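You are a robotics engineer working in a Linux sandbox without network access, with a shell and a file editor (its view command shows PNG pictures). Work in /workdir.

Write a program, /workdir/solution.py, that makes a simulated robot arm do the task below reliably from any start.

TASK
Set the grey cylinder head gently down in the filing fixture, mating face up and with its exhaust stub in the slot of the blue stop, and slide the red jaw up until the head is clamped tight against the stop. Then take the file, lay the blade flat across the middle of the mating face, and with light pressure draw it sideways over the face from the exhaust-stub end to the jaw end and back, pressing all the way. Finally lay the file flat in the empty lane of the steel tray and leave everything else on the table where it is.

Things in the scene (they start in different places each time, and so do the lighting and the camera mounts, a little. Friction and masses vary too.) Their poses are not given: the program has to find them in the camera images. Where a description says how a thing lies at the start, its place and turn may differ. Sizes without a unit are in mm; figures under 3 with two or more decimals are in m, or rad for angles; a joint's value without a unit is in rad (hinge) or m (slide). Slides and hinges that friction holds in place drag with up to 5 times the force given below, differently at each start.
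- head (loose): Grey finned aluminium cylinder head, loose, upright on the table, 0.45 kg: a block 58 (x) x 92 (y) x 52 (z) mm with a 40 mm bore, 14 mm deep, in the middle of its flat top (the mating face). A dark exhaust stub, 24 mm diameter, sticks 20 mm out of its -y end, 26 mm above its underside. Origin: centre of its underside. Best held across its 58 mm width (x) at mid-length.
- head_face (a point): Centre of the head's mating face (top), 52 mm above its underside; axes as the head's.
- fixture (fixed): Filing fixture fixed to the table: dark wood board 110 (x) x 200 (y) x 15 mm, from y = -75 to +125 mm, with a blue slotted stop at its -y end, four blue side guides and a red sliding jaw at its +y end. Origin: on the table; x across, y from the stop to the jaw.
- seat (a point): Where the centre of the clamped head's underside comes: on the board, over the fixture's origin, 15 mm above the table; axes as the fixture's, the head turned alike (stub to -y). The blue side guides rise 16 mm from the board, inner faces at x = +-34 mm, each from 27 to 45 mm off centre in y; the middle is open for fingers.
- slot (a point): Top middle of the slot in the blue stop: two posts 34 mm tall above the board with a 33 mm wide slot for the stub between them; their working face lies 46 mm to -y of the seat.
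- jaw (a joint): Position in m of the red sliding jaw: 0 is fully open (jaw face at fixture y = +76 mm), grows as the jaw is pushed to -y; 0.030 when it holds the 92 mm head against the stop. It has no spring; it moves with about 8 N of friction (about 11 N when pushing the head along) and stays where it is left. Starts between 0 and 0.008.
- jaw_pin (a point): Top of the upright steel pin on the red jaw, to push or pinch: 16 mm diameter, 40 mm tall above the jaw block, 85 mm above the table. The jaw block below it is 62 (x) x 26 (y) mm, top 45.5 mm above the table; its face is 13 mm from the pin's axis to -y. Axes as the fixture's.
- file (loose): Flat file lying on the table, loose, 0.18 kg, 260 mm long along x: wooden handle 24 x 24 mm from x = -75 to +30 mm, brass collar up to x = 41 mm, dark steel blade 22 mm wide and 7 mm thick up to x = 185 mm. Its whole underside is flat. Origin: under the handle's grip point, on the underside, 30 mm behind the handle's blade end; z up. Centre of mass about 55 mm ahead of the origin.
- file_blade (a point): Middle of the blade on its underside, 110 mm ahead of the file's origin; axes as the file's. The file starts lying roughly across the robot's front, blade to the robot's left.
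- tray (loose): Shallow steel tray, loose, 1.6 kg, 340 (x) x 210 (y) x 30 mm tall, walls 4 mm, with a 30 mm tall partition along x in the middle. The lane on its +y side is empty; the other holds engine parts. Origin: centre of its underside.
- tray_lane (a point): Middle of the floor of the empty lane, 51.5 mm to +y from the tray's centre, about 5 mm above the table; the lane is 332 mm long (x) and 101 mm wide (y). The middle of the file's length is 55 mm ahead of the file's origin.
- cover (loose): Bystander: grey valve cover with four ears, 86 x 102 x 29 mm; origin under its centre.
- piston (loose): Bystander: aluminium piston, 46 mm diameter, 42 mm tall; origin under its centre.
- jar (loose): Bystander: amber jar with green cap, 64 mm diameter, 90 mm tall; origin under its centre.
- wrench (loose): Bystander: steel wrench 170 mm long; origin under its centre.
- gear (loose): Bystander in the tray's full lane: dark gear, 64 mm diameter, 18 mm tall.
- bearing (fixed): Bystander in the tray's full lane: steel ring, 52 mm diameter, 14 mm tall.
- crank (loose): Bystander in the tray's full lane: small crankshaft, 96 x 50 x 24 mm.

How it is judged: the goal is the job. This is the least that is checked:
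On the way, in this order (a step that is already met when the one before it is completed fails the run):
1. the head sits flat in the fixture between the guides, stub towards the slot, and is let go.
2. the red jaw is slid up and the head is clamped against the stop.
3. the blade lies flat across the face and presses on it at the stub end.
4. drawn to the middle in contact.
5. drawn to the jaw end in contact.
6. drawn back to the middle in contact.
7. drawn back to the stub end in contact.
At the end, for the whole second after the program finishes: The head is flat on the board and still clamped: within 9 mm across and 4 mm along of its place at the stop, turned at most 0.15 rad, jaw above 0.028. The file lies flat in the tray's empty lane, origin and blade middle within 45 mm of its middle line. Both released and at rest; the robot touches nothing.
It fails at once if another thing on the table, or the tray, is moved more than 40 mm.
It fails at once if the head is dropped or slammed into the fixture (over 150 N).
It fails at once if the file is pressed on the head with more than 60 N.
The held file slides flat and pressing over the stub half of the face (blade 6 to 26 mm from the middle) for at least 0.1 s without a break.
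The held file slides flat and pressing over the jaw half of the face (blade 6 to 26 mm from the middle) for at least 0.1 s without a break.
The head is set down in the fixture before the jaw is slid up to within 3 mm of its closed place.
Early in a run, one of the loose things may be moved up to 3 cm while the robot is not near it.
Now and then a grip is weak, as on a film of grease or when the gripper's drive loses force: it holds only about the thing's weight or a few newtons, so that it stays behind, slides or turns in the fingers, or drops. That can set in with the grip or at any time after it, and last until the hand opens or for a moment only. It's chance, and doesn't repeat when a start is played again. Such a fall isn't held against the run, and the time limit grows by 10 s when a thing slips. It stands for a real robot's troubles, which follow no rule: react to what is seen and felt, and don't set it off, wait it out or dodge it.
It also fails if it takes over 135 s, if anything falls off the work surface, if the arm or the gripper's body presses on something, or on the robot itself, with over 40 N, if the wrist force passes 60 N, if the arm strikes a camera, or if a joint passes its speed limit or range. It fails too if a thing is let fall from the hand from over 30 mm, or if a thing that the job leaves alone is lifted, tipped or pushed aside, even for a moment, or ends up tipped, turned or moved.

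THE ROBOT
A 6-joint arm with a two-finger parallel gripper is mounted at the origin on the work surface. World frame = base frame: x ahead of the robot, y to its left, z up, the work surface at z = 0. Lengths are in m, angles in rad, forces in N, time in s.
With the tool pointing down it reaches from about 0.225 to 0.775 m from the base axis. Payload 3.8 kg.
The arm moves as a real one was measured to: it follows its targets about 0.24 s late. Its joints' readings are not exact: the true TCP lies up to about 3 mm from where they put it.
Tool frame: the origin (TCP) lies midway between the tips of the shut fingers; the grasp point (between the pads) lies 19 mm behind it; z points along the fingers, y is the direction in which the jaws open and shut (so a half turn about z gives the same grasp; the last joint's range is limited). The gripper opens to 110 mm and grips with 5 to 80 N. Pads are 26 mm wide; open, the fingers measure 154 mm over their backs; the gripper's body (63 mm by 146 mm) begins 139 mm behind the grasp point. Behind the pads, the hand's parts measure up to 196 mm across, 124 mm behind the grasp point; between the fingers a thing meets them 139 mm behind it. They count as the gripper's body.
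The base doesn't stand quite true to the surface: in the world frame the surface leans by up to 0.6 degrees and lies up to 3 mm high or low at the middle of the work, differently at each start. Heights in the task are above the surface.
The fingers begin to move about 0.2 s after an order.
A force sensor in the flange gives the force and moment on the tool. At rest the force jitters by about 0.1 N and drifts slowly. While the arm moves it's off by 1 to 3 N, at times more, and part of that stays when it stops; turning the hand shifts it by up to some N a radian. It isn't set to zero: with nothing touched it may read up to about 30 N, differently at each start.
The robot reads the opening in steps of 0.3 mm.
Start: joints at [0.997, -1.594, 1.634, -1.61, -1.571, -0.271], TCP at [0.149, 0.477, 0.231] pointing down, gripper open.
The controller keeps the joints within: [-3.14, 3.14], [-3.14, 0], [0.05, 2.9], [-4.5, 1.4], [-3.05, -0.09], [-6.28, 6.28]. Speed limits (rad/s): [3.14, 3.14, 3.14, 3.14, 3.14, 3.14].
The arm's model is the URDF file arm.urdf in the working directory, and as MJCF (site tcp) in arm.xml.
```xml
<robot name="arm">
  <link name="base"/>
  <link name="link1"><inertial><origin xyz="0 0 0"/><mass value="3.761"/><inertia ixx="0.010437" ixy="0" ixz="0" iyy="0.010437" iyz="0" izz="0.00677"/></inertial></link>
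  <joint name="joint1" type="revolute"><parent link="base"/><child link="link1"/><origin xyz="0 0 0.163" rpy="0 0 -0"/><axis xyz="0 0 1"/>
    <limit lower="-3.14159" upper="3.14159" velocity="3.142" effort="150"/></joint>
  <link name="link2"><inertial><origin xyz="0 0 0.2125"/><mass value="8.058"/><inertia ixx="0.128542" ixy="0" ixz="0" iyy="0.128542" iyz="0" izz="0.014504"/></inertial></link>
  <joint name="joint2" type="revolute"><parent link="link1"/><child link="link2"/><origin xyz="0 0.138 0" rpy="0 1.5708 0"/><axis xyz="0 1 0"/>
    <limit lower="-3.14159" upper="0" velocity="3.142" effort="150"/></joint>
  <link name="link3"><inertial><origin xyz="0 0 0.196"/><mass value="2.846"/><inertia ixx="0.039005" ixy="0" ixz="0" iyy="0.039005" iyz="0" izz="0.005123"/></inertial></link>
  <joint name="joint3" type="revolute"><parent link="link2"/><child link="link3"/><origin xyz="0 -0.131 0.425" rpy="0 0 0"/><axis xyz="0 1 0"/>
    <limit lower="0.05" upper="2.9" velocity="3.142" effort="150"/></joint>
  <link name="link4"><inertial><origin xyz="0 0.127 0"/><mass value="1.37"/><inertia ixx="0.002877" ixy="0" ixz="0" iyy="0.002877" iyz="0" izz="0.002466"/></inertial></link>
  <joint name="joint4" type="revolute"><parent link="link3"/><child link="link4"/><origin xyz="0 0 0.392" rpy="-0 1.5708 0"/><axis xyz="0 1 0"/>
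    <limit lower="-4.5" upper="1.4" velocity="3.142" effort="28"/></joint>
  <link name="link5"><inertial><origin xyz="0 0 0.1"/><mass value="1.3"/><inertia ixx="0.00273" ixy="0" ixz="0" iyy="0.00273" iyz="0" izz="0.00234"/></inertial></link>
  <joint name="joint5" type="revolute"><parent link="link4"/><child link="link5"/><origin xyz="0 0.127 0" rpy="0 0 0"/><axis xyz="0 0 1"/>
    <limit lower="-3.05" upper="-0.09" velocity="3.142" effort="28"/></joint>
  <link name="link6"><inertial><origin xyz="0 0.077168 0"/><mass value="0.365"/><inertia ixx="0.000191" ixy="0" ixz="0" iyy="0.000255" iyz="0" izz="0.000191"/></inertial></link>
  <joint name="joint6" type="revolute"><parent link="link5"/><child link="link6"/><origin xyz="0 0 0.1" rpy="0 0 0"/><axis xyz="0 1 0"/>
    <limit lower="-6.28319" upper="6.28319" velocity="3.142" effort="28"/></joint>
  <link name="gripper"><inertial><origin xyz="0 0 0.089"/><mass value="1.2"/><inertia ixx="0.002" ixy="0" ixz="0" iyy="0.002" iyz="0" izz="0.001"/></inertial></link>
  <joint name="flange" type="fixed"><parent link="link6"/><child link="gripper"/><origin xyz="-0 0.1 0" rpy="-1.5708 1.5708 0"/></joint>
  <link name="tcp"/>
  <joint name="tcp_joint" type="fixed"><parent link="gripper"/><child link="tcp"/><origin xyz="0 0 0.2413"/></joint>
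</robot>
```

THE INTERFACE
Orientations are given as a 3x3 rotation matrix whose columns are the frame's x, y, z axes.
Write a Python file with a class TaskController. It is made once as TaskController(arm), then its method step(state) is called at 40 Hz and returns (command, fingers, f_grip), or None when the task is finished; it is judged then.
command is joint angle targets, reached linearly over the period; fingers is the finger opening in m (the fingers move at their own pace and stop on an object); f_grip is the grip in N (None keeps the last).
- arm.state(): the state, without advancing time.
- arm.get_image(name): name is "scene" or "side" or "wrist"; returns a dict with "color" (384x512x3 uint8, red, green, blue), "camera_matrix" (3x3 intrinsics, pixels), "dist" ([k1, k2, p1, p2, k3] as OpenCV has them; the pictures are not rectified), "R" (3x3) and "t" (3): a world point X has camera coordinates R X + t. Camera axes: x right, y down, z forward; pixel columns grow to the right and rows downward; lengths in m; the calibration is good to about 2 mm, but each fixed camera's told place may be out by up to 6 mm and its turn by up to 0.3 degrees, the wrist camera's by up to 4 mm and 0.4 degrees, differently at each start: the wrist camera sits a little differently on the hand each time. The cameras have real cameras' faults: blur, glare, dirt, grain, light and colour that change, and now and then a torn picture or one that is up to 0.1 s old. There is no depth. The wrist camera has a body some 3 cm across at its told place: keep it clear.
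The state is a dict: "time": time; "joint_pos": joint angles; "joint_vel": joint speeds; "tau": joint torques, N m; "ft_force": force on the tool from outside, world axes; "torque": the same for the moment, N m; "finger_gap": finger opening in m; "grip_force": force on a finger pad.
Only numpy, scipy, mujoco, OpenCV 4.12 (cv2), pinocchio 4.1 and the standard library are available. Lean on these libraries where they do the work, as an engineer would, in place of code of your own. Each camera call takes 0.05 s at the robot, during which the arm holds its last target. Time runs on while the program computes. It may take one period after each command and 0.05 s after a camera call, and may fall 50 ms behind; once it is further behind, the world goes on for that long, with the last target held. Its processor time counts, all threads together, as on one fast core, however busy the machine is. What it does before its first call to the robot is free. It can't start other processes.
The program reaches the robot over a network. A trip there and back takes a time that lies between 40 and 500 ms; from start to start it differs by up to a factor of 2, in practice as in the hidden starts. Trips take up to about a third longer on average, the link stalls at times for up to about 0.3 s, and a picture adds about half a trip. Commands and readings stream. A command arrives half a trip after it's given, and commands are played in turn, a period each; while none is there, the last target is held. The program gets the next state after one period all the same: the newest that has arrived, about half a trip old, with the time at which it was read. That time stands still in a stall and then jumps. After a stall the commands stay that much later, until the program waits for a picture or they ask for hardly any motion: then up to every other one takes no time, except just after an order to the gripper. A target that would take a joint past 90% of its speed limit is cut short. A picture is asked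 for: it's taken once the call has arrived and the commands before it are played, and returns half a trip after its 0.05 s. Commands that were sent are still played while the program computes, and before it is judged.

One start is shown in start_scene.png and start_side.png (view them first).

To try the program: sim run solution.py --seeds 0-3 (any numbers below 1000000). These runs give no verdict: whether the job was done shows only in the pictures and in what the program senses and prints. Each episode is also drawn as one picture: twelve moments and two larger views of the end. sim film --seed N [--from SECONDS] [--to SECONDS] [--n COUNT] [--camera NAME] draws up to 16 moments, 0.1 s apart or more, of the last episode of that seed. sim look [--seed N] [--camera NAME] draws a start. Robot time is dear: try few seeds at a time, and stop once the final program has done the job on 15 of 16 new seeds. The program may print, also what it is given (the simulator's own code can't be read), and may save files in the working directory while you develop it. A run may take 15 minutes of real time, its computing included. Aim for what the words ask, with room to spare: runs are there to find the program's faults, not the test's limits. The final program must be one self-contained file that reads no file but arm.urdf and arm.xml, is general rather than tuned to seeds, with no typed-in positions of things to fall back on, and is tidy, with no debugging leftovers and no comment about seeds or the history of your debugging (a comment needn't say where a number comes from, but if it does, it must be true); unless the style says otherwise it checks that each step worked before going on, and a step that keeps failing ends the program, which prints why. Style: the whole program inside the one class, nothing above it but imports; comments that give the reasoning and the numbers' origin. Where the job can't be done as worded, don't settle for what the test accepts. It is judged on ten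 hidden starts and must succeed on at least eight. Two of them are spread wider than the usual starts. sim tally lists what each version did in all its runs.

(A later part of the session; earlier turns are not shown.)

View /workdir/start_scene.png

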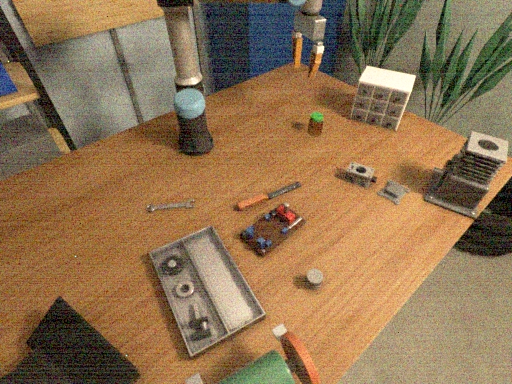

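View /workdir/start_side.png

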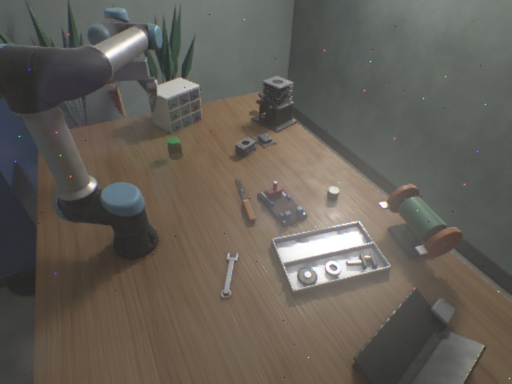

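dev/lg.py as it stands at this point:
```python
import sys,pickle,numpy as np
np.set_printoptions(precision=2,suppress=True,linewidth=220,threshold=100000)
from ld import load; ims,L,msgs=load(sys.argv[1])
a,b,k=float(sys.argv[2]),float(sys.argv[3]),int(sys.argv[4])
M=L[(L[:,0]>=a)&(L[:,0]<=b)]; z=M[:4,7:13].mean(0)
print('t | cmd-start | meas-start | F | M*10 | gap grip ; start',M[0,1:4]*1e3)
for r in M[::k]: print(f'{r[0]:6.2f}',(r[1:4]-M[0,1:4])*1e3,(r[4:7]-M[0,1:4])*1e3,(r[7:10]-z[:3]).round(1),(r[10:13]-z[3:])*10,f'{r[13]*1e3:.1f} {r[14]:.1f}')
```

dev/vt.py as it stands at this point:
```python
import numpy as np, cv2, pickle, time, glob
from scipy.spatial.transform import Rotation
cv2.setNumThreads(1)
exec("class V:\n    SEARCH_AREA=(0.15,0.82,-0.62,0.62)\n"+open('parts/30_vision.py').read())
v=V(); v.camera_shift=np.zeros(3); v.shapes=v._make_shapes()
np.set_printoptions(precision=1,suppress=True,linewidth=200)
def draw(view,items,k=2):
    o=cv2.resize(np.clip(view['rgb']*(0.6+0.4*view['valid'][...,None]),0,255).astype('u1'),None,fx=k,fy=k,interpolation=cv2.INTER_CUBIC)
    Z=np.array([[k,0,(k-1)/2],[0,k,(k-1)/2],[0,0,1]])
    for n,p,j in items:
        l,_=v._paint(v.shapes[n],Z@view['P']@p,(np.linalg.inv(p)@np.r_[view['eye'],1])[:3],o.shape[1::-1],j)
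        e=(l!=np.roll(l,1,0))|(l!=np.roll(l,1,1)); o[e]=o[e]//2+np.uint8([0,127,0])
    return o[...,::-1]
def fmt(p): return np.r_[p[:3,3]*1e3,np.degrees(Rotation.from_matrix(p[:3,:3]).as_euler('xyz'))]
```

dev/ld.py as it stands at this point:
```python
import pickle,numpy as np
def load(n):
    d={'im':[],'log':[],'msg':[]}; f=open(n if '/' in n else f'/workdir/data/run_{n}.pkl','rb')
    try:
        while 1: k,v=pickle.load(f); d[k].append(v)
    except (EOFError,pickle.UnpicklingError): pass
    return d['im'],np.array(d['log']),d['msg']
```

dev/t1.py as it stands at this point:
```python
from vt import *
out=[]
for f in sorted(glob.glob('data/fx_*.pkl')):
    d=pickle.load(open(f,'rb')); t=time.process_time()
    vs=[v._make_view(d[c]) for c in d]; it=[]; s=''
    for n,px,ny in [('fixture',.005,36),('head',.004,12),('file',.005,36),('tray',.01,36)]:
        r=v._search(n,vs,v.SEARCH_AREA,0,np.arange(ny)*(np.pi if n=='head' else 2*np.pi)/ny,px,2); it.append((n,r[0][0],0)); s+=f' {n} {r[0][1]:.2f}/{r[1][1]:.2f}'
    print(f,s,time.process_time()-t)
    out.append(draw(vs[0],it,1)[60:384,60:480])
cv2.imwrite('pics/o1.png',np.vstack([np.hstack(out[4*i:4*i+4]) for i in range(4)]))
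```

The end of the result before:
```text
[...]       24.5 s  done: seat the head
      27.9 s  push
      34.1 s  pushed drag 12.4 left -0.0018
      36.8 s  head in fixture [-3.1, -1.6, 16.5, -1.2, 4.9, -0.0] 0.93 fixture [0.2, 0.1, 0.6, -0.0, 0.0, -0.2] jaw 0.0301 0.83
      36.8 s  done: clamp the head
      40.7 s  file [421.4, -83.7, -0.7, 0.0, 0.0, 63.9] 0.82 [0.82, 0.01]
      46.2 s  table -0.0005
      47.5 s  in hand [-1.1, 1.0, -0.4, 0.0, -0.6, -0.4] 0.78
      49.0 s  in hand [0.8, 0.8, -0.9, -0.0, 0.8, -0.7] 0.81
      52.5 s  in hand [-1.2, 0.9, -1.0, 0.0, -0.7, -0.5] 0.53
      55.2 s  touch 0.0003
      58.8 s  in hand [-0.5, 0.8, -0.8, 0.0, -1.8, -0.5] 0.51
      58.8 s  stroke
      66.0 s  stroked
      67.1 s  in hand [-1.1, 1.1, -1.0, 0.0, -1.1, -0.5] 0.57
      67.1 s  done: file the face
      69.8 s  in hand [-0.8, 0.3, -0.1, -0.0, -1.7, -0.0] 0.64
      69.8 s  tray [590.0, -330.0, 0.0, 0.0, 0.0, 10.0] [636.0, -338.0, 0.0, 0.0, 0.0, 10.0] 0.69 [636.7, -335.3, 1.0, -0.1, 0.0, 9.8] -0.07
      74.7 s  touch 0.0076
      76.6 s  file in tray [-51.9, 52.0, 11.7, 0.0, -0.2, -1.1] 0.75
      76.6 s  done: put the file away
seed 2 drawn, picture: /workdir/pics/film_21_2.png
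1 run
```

```bash
cd /workdir; python dev/lg.py 5faa3 27.8 35.5 8; python dev/lg.py 5faa3 53.3 67.5 6; python dev/lg.py 5faa3 46 50 8; python dev/lg.py 5faa3 72 76 8
cat > dev/sh.py <<'E'
from vt import *
from ld import load
import sys
ims,L,msgs=load(sys.argv[1]); o=[]
for i,im in enumerate(ims):
    if im['name']!='wrist' or (len(sys.argv)>2 and not float(sys.argv[2])<=im['time']<=float(sys.argv[3])): continue
    v.camera_shift=im['shift']; w=v._make_view(im,im['gap']); P=dict(im['poses'])
    if im['held']: P[im['held']]=im['tool']@im['in_hand']
    a=draw(w,[(n,p,im['jaw']*(n=='fixture')) for n,p in P.items() if n==im['held']],1)[:310].copy(); cv2.putText(a,f"{i} {im['time']:.1f}",(5,20),0,.6,(255,255,255),2); o.append(a)
while len(o)%3: o.append(o[0]*0)
cv2.imwrite('pics/o1.png',np.vstack([np.hstack(o[i:i+3]) for i in range(0,len(o),3)]))
E
python dev/sh.py 5faa3
```

View /workdir/pics/o1.png

```text
t | cmd-start | meas-start | F | M*10 | gap grip ; start [605.22  91.6   53.12]
 27.80 [0. 0. 0.] [-0.01 -0.01  0.41] [ 0.2 -0.  -0.1] [0.01 0.02 0.05] 0.5 0.0
 28.01 [-0.22 -1.18  0.  ] [-0.   -0.01  0.07] [ 0.2  0.2 -0. ] [-0.07  0.04  0.08] 0.5 0.0
 28.23 [-0.66 -3.54  0.  ] [-0.   -0.    0.01] [0.4 0.1 0.1] [-0.01  0.12 -0.03] 0.5 0.0
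 28.36 [-1.04 -5.6   0.  ] [ 0.   -0.01  0.  ] [-0.1  0.2 -0.2] [ 0.01 -0.05 -0.07] 0.5 0.0
 28.60 [-1.48 -7.96  0.  ] [-0.24 -1.26 -0.01] [ 0.1  0.1 -0.1] [0.04 0.09 0.06] 0.5 0.0
 28.77 [ -1.86 -10.03   0.  ] [-0.57 -3.08  0.  ] [-0.   0.3 -0.2] [-0.05  0.1   0.06] 0.5 0.0
 29.01 [ -2.3  -12.39   0.  ] [-1.07 -5.71 -0.  ] [ 0.4  1.1 -0.3] [ 2.93 -0.5  -0.04] 0.5 0.5
 29.18 [ -2.74 -14.75   0.  ] [-1.38 -7.02  0.03] [0.7 6.2 0.1] [19.02 -2.59 -0.46] 0.5 2.9
 29.41 [ -3.18 -17.11   0.  ] [-1.87 -8.74  0.05] [ 1.2 11.9  0.4] [36.38 -3.74 -0.77] 0.5 5.5
 29.62 [ -3.61 -19.47   0.  ] [ -2.34 -11.26   0.07] [ 1.4 11.6  0.1] [36.97 -4.55 -0.74] 0.5 5.6
 29.82 [ -4.05 -21.83   0.  ] [ -2.74 -13.53   0.07] [ 1.5 12.3  0.1] [36.96 -5.05 -0.74] 0.5 5.6
 29.99 [ -4.49 -24.19   0.  ] [ -3.1  -15.45   0.07] [ 1.4 11.5  0.4] [37.06 -4.6  -0.85] 0.5 5.6
 30.19 [ -4.91 -26.46   0.  ] [ -3.5  -17.71   0.08] [ 1.3 12.2 -0.1] [36.96 -5.12 -0.7 ] 0.5 5.6
 30.41 [ -5.26 -28.35   0.  ] [ -3.98 -20.22   0.08] [ 1.3 12.4  0.7] [36.98 -4.48 -0.78] 0.5 5.7
 30.58 [ -5.5  -29.65   0.  ] [ -4.35 -22.28   0.08] [ 2.2 12.2  0.3] [36.86 -4.89 -0.73] 0.5 5.6
 30.63 [ -5.56 -29.97   0.  ] [ -4.44 -22.86   0.08] [ 1.  12.1  0.2] [36.92 -5.12 -0.8 ] 0.5 5.6
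 31.01 [ -5.67 -30.52   0.  ] [ -5.1  -26.46   0.09] [ 1.5 12.7  0.7] [38.54 -4.63 -0.67] 0.5 5.9
 31.21 [ -5.78 -31.13   0.  ] [ -5.26 -27.09   0.08] [ 1.5 13.   0.6] [40.52 -5.1  -0.71] 0.5 6.2
 31.42 [ -5.89 -31.72   0.  ] [ -5.42 -27.85   0.09] [ 1.2 13.3  0.9] [40.36 -3.83 -0.78] 0.5 6.2
 31.62 [ -5.99 -32.24   0.  ] [ -5.57 -28.63   0.08] [ 1.3 13.4  0.8] [40.43 -4.05 -0.89] 0.5 6.2
 31.82 [ -6.1  -32.83   0.  ] [ -5.7  -29.38   0.09] [ 1.6 13.4  0.7] [40.38 -4.15 -0.85] 0.5 6.2
 32.02 [ -6.19 -33.35   0.  ] [ -5.78 -29.85   0.08] [ 1.1 13.5  0.8] [40.38 -4.33 -0.91] 0.5 6.2
 32.22 [ -6.3  -33.94   0.  ] [ -5.88 -30.41   0.09] [ 1.6 13.5  0.7] [40.36 -4.51 -0.84] 0.5 6.2
 32.36 [ -6.38 -34.38   0.  ] [ -5.95 -30.79   0.08] [ 1.6 13.4  0.7] [40.27 -4.64 -0.78] 0.5 6.2
 32.61 [ -6.48 -34.9    0.  ] [ -6.08 -31.52   0.08] [ 1.3 13.3  0.8] [40.36 -4.8  -0.88] 0.5 6.2
 32.82 [ -6.59 -35.49   0.  ] [ -6.19 -32.12   0.08] [ 1.5 13.   0.5] [40.2  -4.96 -0.84] 0.5 6.2
 32.93 [ -6.66 -35.85   0.  ] [ -6.25 -32.4    0.07] [ 1.1 13.3  0.5] [40.13 -5.05 -0.81] 0.5 6.2
 33.18 [ -6.75 -36.37   0.  ] [ -6.4  -33.08   0.08] [ 1.  13.6  1.2] [40.44 -3.6  -0.99] 0.5 6.3
 33.38 [ -6.86 -36.96   0.  ] [ -6.47 -33.55   0.09] [ 1.  13.6  0.7] [41.25 -3.68 -0.87] 0.5 6.4
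 33.62 [ -6.97 -37.55   0.  ] [ -6.61 -33.84   0.06] [ 1.2 15.4  0.6] [47.37 -3.83 -1.17] 0.5 7.3
 33.80 [ -7.08 -38.14   0.  ] [ -6.74 -34.09   0.05] [ 0.8 16.7  1.8] [51.08 -1.98 -1.26] 0.5 7.8
 34.00 [ -7.19 -38.73   0.  ] [ -5.95 -34.28   0.95] [-0.8  8.4 10.2] [44.42 -6.17  0.01] 0.5 15.6
 34.20 [ -4.95 -29.07   0.87] [ -5.77 -34.37   1.2 ] [ 5.7 24.2 10.1] [ 73.88 -16.15  -0.37] 0.5 13.4
 34.41 [ -4.35 -26.46   9.3 ] [ -5.82 -34.56   1.22] [ 6.1 27.3 10.1] [ 82.96 -18.6   -0.46] 0.5 14.8
 34.61 [ -4.35 -26.46  53.68] [ -5.69 -33.7    1.27] [ 3.  17.   8.2] [51.63 -9.81 -0.33] 0.5 9.7
 34.81 [ -4.36 -26.5   61.88] [ -5.05 -29.47   0.98] [ 0.3 -0.4 -0.4] [ 0.3  -0.03 -0.03] 0.5 0.0
 35.01 [ -4.65 -27.86  61.88] [ -4.71 -27.08  12.25] [-0.8  0.5 -2.5] [ 0.16  0.06 -0.05] 0.5 0.0
 35.22 [ -5.5  -31.78  61.88] [ -3.71 -26.65  44.89] [ 0.8 -1.   0.9] [ 0.11 -0.07  0.06] 0.5 0.0
 35.39 [ -6.67 -37.24  61.88] [ -4.03 -26.66  57.49] [-0.8  0.7  0.3] [0.15 0.08 0.04] 9.6 0.0
t | cmd-start | meas-start | F | M*10 | gap grip ; start [479.51 -37.17  72.99]
 53.32 [0. 0. 0.] [-0.15  0.06  0.85] [-0.  -0.2 -0.2] [0.05 0.05 0.02] 21.4 79.9
 53.47 [ 0.   0.  -0.6] [-0.15  0.06  0.83] [ 0.2 -0.3 -0. ] [ 0.05  0.07 -0.01] 21.4 79.9
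 53.59 [ 0.   0.  -1.2] [-0.14  0.05  0.65] [-0.1 -0.3  0.2] [ 0.07 -0.03  0.01] 21.4 79.9
 53.68 [ 0.    0.   -1.59] [-0.15  0.05  0.41] [ 0.   0.1 -0.1] [0.01 0.03 0.05] 21.4 79.9
 53.86 [ 0.    0.   -2.19] [-0.15  0.05 -0.19] [-0.2  0.1 -0.1] [ 0.07 -0.03  0.03] 21.4 79.9
 54.06 [ 0.    0.   -2.73] [-0.15  0.05 -0.79] [-0.2  0.3  0.4] [ 0.13 -0.01  0.02] 21.4 79.9
 54.20 [ 0.    0.   -3.27] [-0.14  0.05 -1.27] [-0.1 -0.1  0. ] [ 0.02 -0.03  0.03] 21.4 79.9
 54.35 [ 0.   0.  -3.8] [-0.14  0.05 -1.8 ] [-0.3 -0.3  0.2] [0.05 0.04 0.02] 21.4 79.9
 54.49 [ 0.    0.   -4.31] [-0.15  0.05 -2.31] [-0.1 -0.2 -0. ] [ 0.01  0.06 -0.01] 21.4 79.9
 54.67 [ 0.   0.  -4.9] [-0.15  0.05 -2.99] [ 0.4 -0.3 -0. ] [ 0.1   0.06 -0.09] 21.4 79.9
 54.80 [ 0.    0.   -5.45] [-0.15  0.05 -3.45] [-0.2  0.1  0.3] [ 0.06  0.04 -0.04] 21.4 79.9
 54.94 [ 0.  0. -6.] [-0.15  0.05 -4.  ] [ 0.1 -0.2  0.1] [0.04 0.02 0.04] 21.4 79.9
 55.09 [ 0.    0.   -6.49] [-0.08  0.04 -4.49] [-0.5 -0.1  1.2] [ 0.2  -0.34  0.02] 21.4 79.9
 55.27 [ 0.    0.   -5.17] [ 0.08 -0.02 -4.94] [-0.8  0.5  3.9] [0.54 0.1  0.08] 21.4 79.9
 55.38 [ 0.    0.   -5.17] [ 0.19 -0.05 -5.21] [-1.3 -0.1  5.8] [0.68 0.07 0.1 ] 21.4 79.9
 55.51 [ 0.    0.   -5.17] [ 0.31 -0.1  -5.52] [-1.6  0.4  7.5] [ 0.78 -0.06  0.1 ] 21.4 79.9
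 55.64 [ 0.    0.   -5.17] [ 0.36 -0.11 -5.42] [-0.6 -0.1  6. ] [-0.16 -2.24  0.11] 21.4 79.9
 55.86 [ 0.    0.   -5.17] [ 0.33 -0.11 -5.05] [ 0.8 -0.3  4.1] [-0.85 -5.09 -0.1 ] 21.4 79.9
 55.86 [ 0.    0.   -5.17] [ 0.33 -0.11 -5.05] [ 0.8 -0.3  4.1] [-0.85 -5.09 -0.1 ] 21.4 79.9
 56.14 [ 0.    0.   -5.17] [ 0.26 -0.09 -4.98] [ 0.7 -0.3  3.1] [-0.83 -4.78 -0.1 ] 21.4 79.9
 56.26 [ 0.    0.   -5.17] [ 0.25 -0.08 -4.98] [ 0.9 -0.   3.4] [-0.71 -4.6  -0.1 ] 21.4 79.9
 56.45 [ 0.    0.   -5.67] [ 0.26 -0.08 -4.97] [0.9 0.2 3.4] [-0.77 -4.59 -0.1 ] 21.4 79.9
 56.61 [ 0.    0.   -5.67] [ 0.26 -0.08 -4.97] [ 0.7 -0.1  3.4] [-0.9  -4.7   0.01] 21.4 79.9
 56.77 [ 0.    0.   -5.67] [ 0.26 -0.08 -4.97] [0.9 0.5 3.2] [-0.83 -4.66 -0.1 ] 21.4 79.9
 56.90 [ 0.    0.   -5.67] [ 0.26 -0.08 -5.12] [-0.2  0.3  4. ] [-0.27 -2.72 -0.03] 21.4 79.9
 57.07 [ 0.    0.   -5.67] [ 0.24 -0.08 -5.3 ] [-0.9  0.2  5.2] [ 0.22 -0.43 -0.02] 21.4 79.9
 57.17 [ 0.    0.   -5.67] [ 0.24 -0.08 -5.34] [-1.1  0.3  5.8] [ 0.4   0.17 -0.03] 21.4 79.9
 57.38 [ 0.    0.   -5.67] [ 0.25 -0.08 -5.35] [-1.3  0.3  5.9] [0.36 0.5  0.03] 21.4 79.9
 57.48 [ 0.    0.   -5.67] [ 0.23 -0.08 -5.36] [-1.2  0.2  5.7] [0.37 0.51 0.12] 21.4 79.9
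 57.63 [ 0.    0.   -6.17] [ 0.23 -0.08 -5.37] [-1.1  0.4  6.1] [ 0.46  0.57 -0.02] 21.4 79.9
 57.79 [ 0.    0.   -6.17] [ 0.24 -0.08 -5.37] [-1.2  0.1  5.9] [0.42 0.59 0.04] 21.4 79.9
 57.96 [ 0.    0.   -6.17] [ 0.24 -0.08 -5.37] [-1.4  0.2  6.1] [0.33 0.54 0.07] 21.4 79.9
 58.08 [ 0.    0.   -6.17] [ 0.28 -0.09 -5.48] [-1.3  0.6  6.6] [0.4  0.13 0.01] 21.4 79.9
 58.27 [ 0.    0.   -6.17] [ 0.36 -0.11 -5.65] [-1.7  0.1  7.7] [0.48 0.07 0.03] 21.4 79.9
 58.42 [ 0.    0.   -6.17] [ 0.37 -0.12 -5.68] [-1.7  0.6  8. ] [0.67 0.51 0.02] 21.4 79.9
 58.57 [ 0.    0.   -6.17] [ 0.37 -0.13 -5.71] [-1.6  0.4  7.5] [ 0.12  0.05 -0.02] 21.4 79.9
 58.72 [ 0.    0.   -6.17] [ 0.37 -0.14 -5.71] [-1.6  0.3  7.7] [ 0.35  0.21 -0.01] 21.4 79.9
 58.82 [ 0.    0.   -6.17] [ 0.37 -0.14 -5.71] [-1.6  0.4  7.7] [0.34 0.23 0.01] 21.4 79.9
 59.47 [ 0.02  0.11 -6.17] [ 0.37 -0.14 -5.71] [-1.9  0.4  7.6] [0.38 0.19 0.03] 21.4 79.9
 59.62 [ 0.13  0.68 -6.17] [ 0.37 -0.13 -5.72] [-1.6  0.3  7.9] [ 0.28  0.24 -0.02] 21.4 79.9
 59.69 [ 0.36  1.94 -6.17] [ 0.37 -0.13 -5.72] [-1.6  0.3  7.7] [0.22 0.22 0.02] 21.4 79.9
 59.92 [ 0.75  4.06 -6.17] [ 0.38 -0.1  -5.71] [-1.9 -0.5  7.6] [-1.59  0.73 -0.36] 21.4 79.9
 60.03 [ 1.31  7.08 -6.17] [ 0.45  0.03 -5.7 ] [-1.  -1.2  7.1] [-4.42 -1.15 -0.87] 21.4 79.9
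 60.23 [ 2.04 10.97 -6.17] [ 0.75  1.04 -5.66] [-0.5 -1.6  6.9] [-5.87 -3.57 -1.2 ] 21.4 79.9
 60.37 [ 2.9  15.62 -6.17] [ 1.    2.32 -5.66] [-0.8 -1.9  7.1] [-5.98 -3.64 -1.14] 21.4 79.9
 60.52 [ 3.88 20.89 -6.17] [ 1.44  4.57 -5.65] [-0.5 -1.3  6.8] [-6.04 -3.7  -1.26] 21.4 79.9
 60.67 [ 4.93 26.57 -6.17] [ 2.03  7.74 -5.64] [-0.6 -1.7  7. ] [-6.14 -3.76 -1.22] 21.4 79.9
 60.80 [ 6.02 32.45 -6.17] [ 2.71 11.25 -5.63] [-0.2 -2.1  7.2] [-6.22 -3.88 -1.24] 21.4 79.9
 60.94 [ 7.11 38.28 -6.17] [ 3.55 15.62 -5.6 ] [-0.4 -1.8  7.3] [-6.32 -4.   -1.22] 21.4 79.9
 61.12 [ 8.14 43.85 -6.17] [ 4.69 21.71 -5.6 ] [-0.  -2.4  7.2] [-6.47 -4.13 -1.3 ] 21.4 79.9
 61.28 [ 9.08 48.93 -6.17] [ 5.79 27.47 -5.58] [ 0.  -1.7  7.1] [-6.74 -4.24 -1.4 ] 21.4 79.9
 61.41 [ 9.9  53.35 -6.17] [ 6.7  32.23 -5.56] [-0.3 -2.3  7.8] [-6.76 -4.42 -1.49] 21.4 79.9
 61.58 [10.57 56.95 -6.17] [ 7.89 38.57 -5.54] [-0.3 -2.1  8. ] [-6.71 -4.58 -1.3 ] 21.4 79.9
 61.70 [11.08 59.67 -6.17] [ 8.73 43.13 -5.54] [-0.4 -1.9  7.8] [-6.98 -4.58 -1.51] 21.4 79.9
 61.83 [11.42 61.49 -6.17] [ 9.59 47.6  -5.52] [-0.5 -2.   8.1] [-7.09 -4.74 -1.42] 21.4 79.9
 61.98 [11.6  62.5  -6.17] [10.41 52.06 -5.53] [-0.1 -2.   7.6] [-6.91 -4.75 -1.34] 21.4 79.9
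 62.15 [11.67 62.88 -6.17] [11.16 56.1  -5.52] [ 0.2 -1.9  8. ] [-7.12 -4.82 -1.45] 21.4 79.9
 62.29 [11.68 62.92 -6.17] [11.64 58.7  -5.52] [-0.3 -2.   7.6] [-6.94 -4.81 -1.39] 21.4 79.9
 62.45 [11.66 62.81 -6.17] [12.   60.7  -5.52] [-0.2 -2.2  8.4] [-7.06 -4.8  -1.51] 21.4 79.9
 62.62 [11.56 62.25 -6.17] [12.22 61.86 -5.52] [-0.4 -2.   8.2] [-7.09 -4.85 -1.47] 21.4 79.9
 62.74 [11.32 60.98 -6.17] [12.3  62.26 -5.51] [-0.2 -2.3  8.3] [-7.14 -4.93 -1.52] 21.4 79.9
 62.91 [10.93 58.86 -6.17] [12.32 62.35 -5.51] [-0.4 -2.8  8. ] [-7.89 -4.6  -1.62] 21.4 79.9
 63.05 [10.37 55.85 -6.17] [12.31 62.21 -5.51] [-0.  -1.6  8. ] [-4.99 -5.93 -0.93] 21.4 79.9
 63.21 [ 9.65 51.96 -6.17] [12.21 61.79 -5.53] [0.9 1.5 7.6] [ 5.08 -8.39  1.18] 21.4 79.9
 63.38 [ 8.78 47.3  -6.17] [11.86 60.32 -5.56] [0.8 1.8 8. ] [ 5.63 -6.51  1.25] 21.4 79.9
 63.49 [ 7.8  42.04 -6.17] [11.58 58.91 -5.56] [0.4 1.9 8.2] [ 5.77 -6.48  1.27] 21.4 79.9
 63.65 [ 6.75 36.36 -6.17] [11.04 56.01 -5.58] [0.9 1.9 8.1] [ 5.64 -6.47  1.25] 21.4 79.9
 63.78 [ 5.66 30.48 -6.17] [10.44 52.76 -5.58] [0.3 2.4 7.2] [ 5.43 -6.45  1.26] 21.4 79.9
 63.97 [ 4.57 24.64 -6.17] [ 9.4  47.26 -5.6 ] [0.1 2.3 7.7] [ 5.3  -6.3   1.32] 21.4 79.9
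 64.12 [ 3.54 19.08 -6.17] [ 8.37 41.76 -5.62] [0.2 1.7 7.7] [ 5.16 -6.17  1.15] 21.4 79.9
 64.28 [ 2.6  13.99 -6.17] [ 7.32 36.15 -5.64] [1.  2.1 7. ] [ 5.02 -6.05  1.17] 21.4 79.9
 64.38 [ 1.78  9.58 -6.17] [ 6.59 32.31 -5.65] [0.3 1.6 7.1] [ 4.83 -5.92  1.08] 21.4 79.9
 64.53 [ 1.11  5.97 -6.17] [ 5.5  26.52 -5.67] [0.  1.6 6.9] [ 4.64 -5.92  1.1 ] 21.4 79.9
 64.73 [ 0.6   3.25 -6.17] [ 4.05 18.86 -5.7 ] [0.4 1.9 6.9] [ 4.52 -5.69  1.06] 21.4 79.9
 64.84 [ 0.27  1.43 -6.17] [ 3.36 15.25 -5.72] [0.7 2.1 6.6] [ 4.36 -5.63  1.12] 21.4 79.9
 65.03 [ 0.08  0.42 -6.17] [ 2.37  9.98 -5.73] [0.3 1.5 6.4] [ 4.31 -5.54  0.97] 21.4 79.9
 65.17 [ 0.01  0.04 -6.17] [ 1.7   6.44 -5.73] [-0.1  2.   6.1] [ 4.03 -5.38  0.99] 21.4 79.9
 65.33 [ 0.    0.   -6.17] [ 1.17  3.73 -5.75] [-0.2  1.7  5.8] [ 4.05 -5.47  1.09] 21.4 79.9
 65.47 [ 0.    0.   -6.17] [ 0.82  1.87 -5.75] [-0.   1.3  5.7] [ 4.05 -5.41  0.97] 21.4 79.9
 65.57 [ 0.    0.   -6.17] [ 0.67  1.12 -5.76] [-0.   1.4  6. ] [ 3.95 -5.49  1.01] 21.4 79.9
 65.76 [ 0.    0.   -6.17] [ 0.51  0.32 -5.77] [0.5 1.4 5.7] [ 4.02 -5.28  0.95] 21.4 79.9
 65.91 [ 0.    0.   -6.17] [ 0.48  0.14 -5.77] [-0.1  1.5  5.7] [ 4.12 -5.3   1.04] 21.4 79.9
 66.08 [ 0.    0.   -4.93] [ 0.48  0.09 -5.77] [0.3 1.6 5.6] [ 4.56 -5.48  1.1 ] 21.4 79.9
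 66.22 [ 0.    0.   10.48] [ 0.48  0.09 -5.76] [0.2 1.7 5.5] [ 4.69 -5.58  1.14] 21.4 79.9
 66.36 [ 0.    0.   23.42] [ 0.48  0.09 -5.77] [0.6 1.8 5.8] [ 4.72 -5.5   1.19] 21.4 79.9
 66.53 [ 0.    0.   23.83] [ 0.12  0.03 -4.72] [ 0.3  0.4 -0.5] [-0.24 -0.65 -0.08] 21.4 79.9
 66.67 [ 0.    0.   23.83] [-0.22  0.08  3.22] [ 0.3  0.2 -1.6] [-0.04  0.06  0.04] 21.4 79.9
 66.78 [ 0.    0.   23.83] [ 0.05 -0.01 12.35] [0.1 0.7 0.5] [-0.09 -0.05 -0.02] 21.4 79.9
 66.98 [ 0.    0.   23.83] [ 0.    0.   21.31] [-0.4  0.2 -0.4] [-0.07  0.03  0.05] 21.4 79.9
 67.04 [ 0.    0.   23.83] [-0.04  0.02 22.2 ] [ 0.1  0.4 -0.6] [0.04 0.07 0.03] 21.4 79.9
t | cmd-start | meas-start | F | M*10 | gap grip ; start [427.16 -72.01  -1.99]
 46.02 [0. 0. 0.] [-0.    0.01  2.  ] [ 0.   0.  -0.3] [-0.01 -0.1   0.01] 41.9 0.0
 46.24 [0.   0.   2.66] [ 0.11 -0.05  1.38] [-1.3  0.5  4.7] [ 2.28  4.76 -0.02] 41.9 2.7
 46.42 [0.   0.   2.98] [ 0.23 -0.11  0.99] [-3.5  1.8 11.8] [ 5.88 12.57 -0.03] 41.9 6.0
 46.64 [0.   0.   2.98] [ 0.26 -0.12  0.89] [-4.6  2.4 13.1] [ 7.34 16.1   0.04] 41.9 7.0
 46.84 [0.   0.   2.98] [ 0.03 -0.    2.22] [ 0.1  0.1 -0.4] [-0.14 -0.18 -0.02] 41.9 0.0
 47.03 [0.   0.   2.98] [ 0.03 -0.01  2.81] [ 0.  -0.2 -0.7] [-0.12 -0.18 -0.06] 41.9 0.0
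 47.21 [0.   0.   2.98] [ 0.01 -0.01  2.94] [-0.   0.4 -0.8] [-0.08 -0.32 -0.08] 41.9 0.0
 47.43 [0.   0.   2.98] [-0.02  0.01  2.95] [ 0.4  0.  -0.8] [-0.32 -0.56  0.02] 21.4 79.9
 48.13 [0.   0.   7.91] [-0.01  0.01  2.96] [ 0.2 -0.1 -1.3] [-0.23 -0.82  0.01] 21.4 79.9
 48.36 [ 0.    0.   22.91] [-0.02  0.01  2.96] [ 0.5 -0.3 -1.3] [-0.46 -0.75  0.07] 21.4 79.9
 48.50 [ 0.    0.   22.98] [-0.19  0.08  3.46] [ 0.4 -0.  -2.6] [-0.78  0.24  0.06] 21.4 79.9
 48.73 [ 0.    0.   22.98] [-0.13  0.05 12.42] [-0.4  0.5 -2.5] [-0.66  0.05  0.03] 21.4 79.9
 48.95 [ 0.    0.   22.98] [-0.02 -0.   20.66] [-0.   0.6 -2.4] [-0.79 -0.01 -0.08] 21.4 79.9
 49.59 [ 0.    0.   28.98] [-0.13  0.05 22.85] [ 0.2  0.3 -2.7] [-0.73 -0.01  0.12] 21.4 79.9
 49.83 [ 0.    0.   64.95] [-0.13  0.05 22.86] [ 0.2 -0.  -2.8] [-0.77 -0.01  0.01] 21.4 79.9
t | cmd-start | meas-start | F | M*10 | gap grip ; start [ 586.58 -291.65   14.99]
 72.00 [0. 0. 0.] [-0.15  0.02 20.23] [-0.2  0.5 -0.6] [-0.2   0.34 -0.01] 21.4 79.9
 72.19 [0. 0. 0.] [ 0.22 -0.21  7.24] [-0.8 -1.2  4.7] [-0.53 -3.77 -0.59] 21.4 80.0
 72.37 [0. 0. 0.] [ 0.24 -0.24  2.24] [-1.2 -0.5  5.4] [-0.3  -3.73 -0.54] 21.4 80.0
 72.58 [0. 0. 0.] [ 0.3  -0.28  0.82] [-1.8 -0.2  5. ] [-0.09 -3.32 -0.22] 21.4 80.0
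 72.77 [0. 0. 0.] [ 0.31 -0.29  0.57] [-1.6 -0.1  5.5] [ 0.03 -3.75 -0.28] 21.4 80.0
 72.93 [0. 0. 0.] [ 0.32 -0.29  0.54] [-1.8 -0.3  5.5] [ 0.1  -3.21 -0.25] 21.4 80.0
 73.19 [0. 0. 0.] [ 0.32 -0.3   0.54] [-1.7 -0.1  5.5] [-0.01 -3.25 -0.23] 21.4 80.0
 73.37 [0. 0. 0.] [ 0.32 -0.3   0.53] [-1.6  0.   5.8] [-0.07 -3.34 -0.25] 21.4 80.0
 73.60 [ 0.   0.  -0.6] [ 0.32 -0.29  0.53] [-1.5 -0.2  6.1] [ 0.08 -3.19 -0.18] 21.4 80.0
 73.77 [ 0.   0.  -1.4] [ 0.32 -0.29  0.53] [-1.7 -0.2  5.7] [ 0.04 -3.23 -0.2 ] 21.4 80.0
 73.96 [ 0.   0.  -1.6] [ 0.34 -0.29  0.4 ] [-2.  -0.4  5.7] [ 0.08 -3.39 -0.21] 21.4 80.0
 74.19 [ 0.   0.  -2.3] [ 0.34 -0.29 -0.3 ] [-1.3 -0.5  5.8] [ 0.06 -3.92 -0.3 ] 21.4 80.0
 74.39 [ 0.   0.  -2.8] [ 0.36 -0.3  -0.8 ] [-1.5 -0.5  5.8] [ 0.04 -3.84 -0.29] 21.4 80.0
 74.53 [ 0.    0.   -3.11] [ 0.36 -0.3  -1.11] [-1.6 -0.5  6.1] [ 0.19 -4.04 -0.21] 21.4 80.0
 74.78 [ 0.    0.   -1.37] [ 0.51 -0.41 -1.44] [-3.4  0.8 12.4] [3.77 1.65 0.25] 21.4 80.0
 74.92 [ 0.    0.   -1.37] [ 0.6  -0.49 -1.49] [-4.1  1.1 14.9] [4.61 3.38 0.55] 21.4 80.0
 75.15 [ 0.    0.   -1.37] [ 0.55 -0.44 -1.31] [-0.7 -0.4  7. ] [-0.13 -6.18 -0.24] 21.4 80.0
 75.39 [0.   0.   6.03] [ 0.   -0.01 -1.5 ] [-0.2 -0.2  1.5] [-0.1  -0.25 -0.05] 37.1 0.0
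 75.59 [ 0.    0.   59.55] [ 0.    0.   -1.39] [-0.3 -0.   1.3] [-0.18 -0.28 -0.01] 37.4 0.0
 75.78 [ 0.    0.   89.93] [-0.11  0.08 -0.42] [-0.8 -0.6  0.9] [-0.05 -0.25  0.11] 37.4 0.0
 75.98 [ 0.    0.   90.01] [-0.05  0.01 21.04] [-0.3 -1.1  0.1] [-0.06 -0.22  0.06] 37.4 0.0
```

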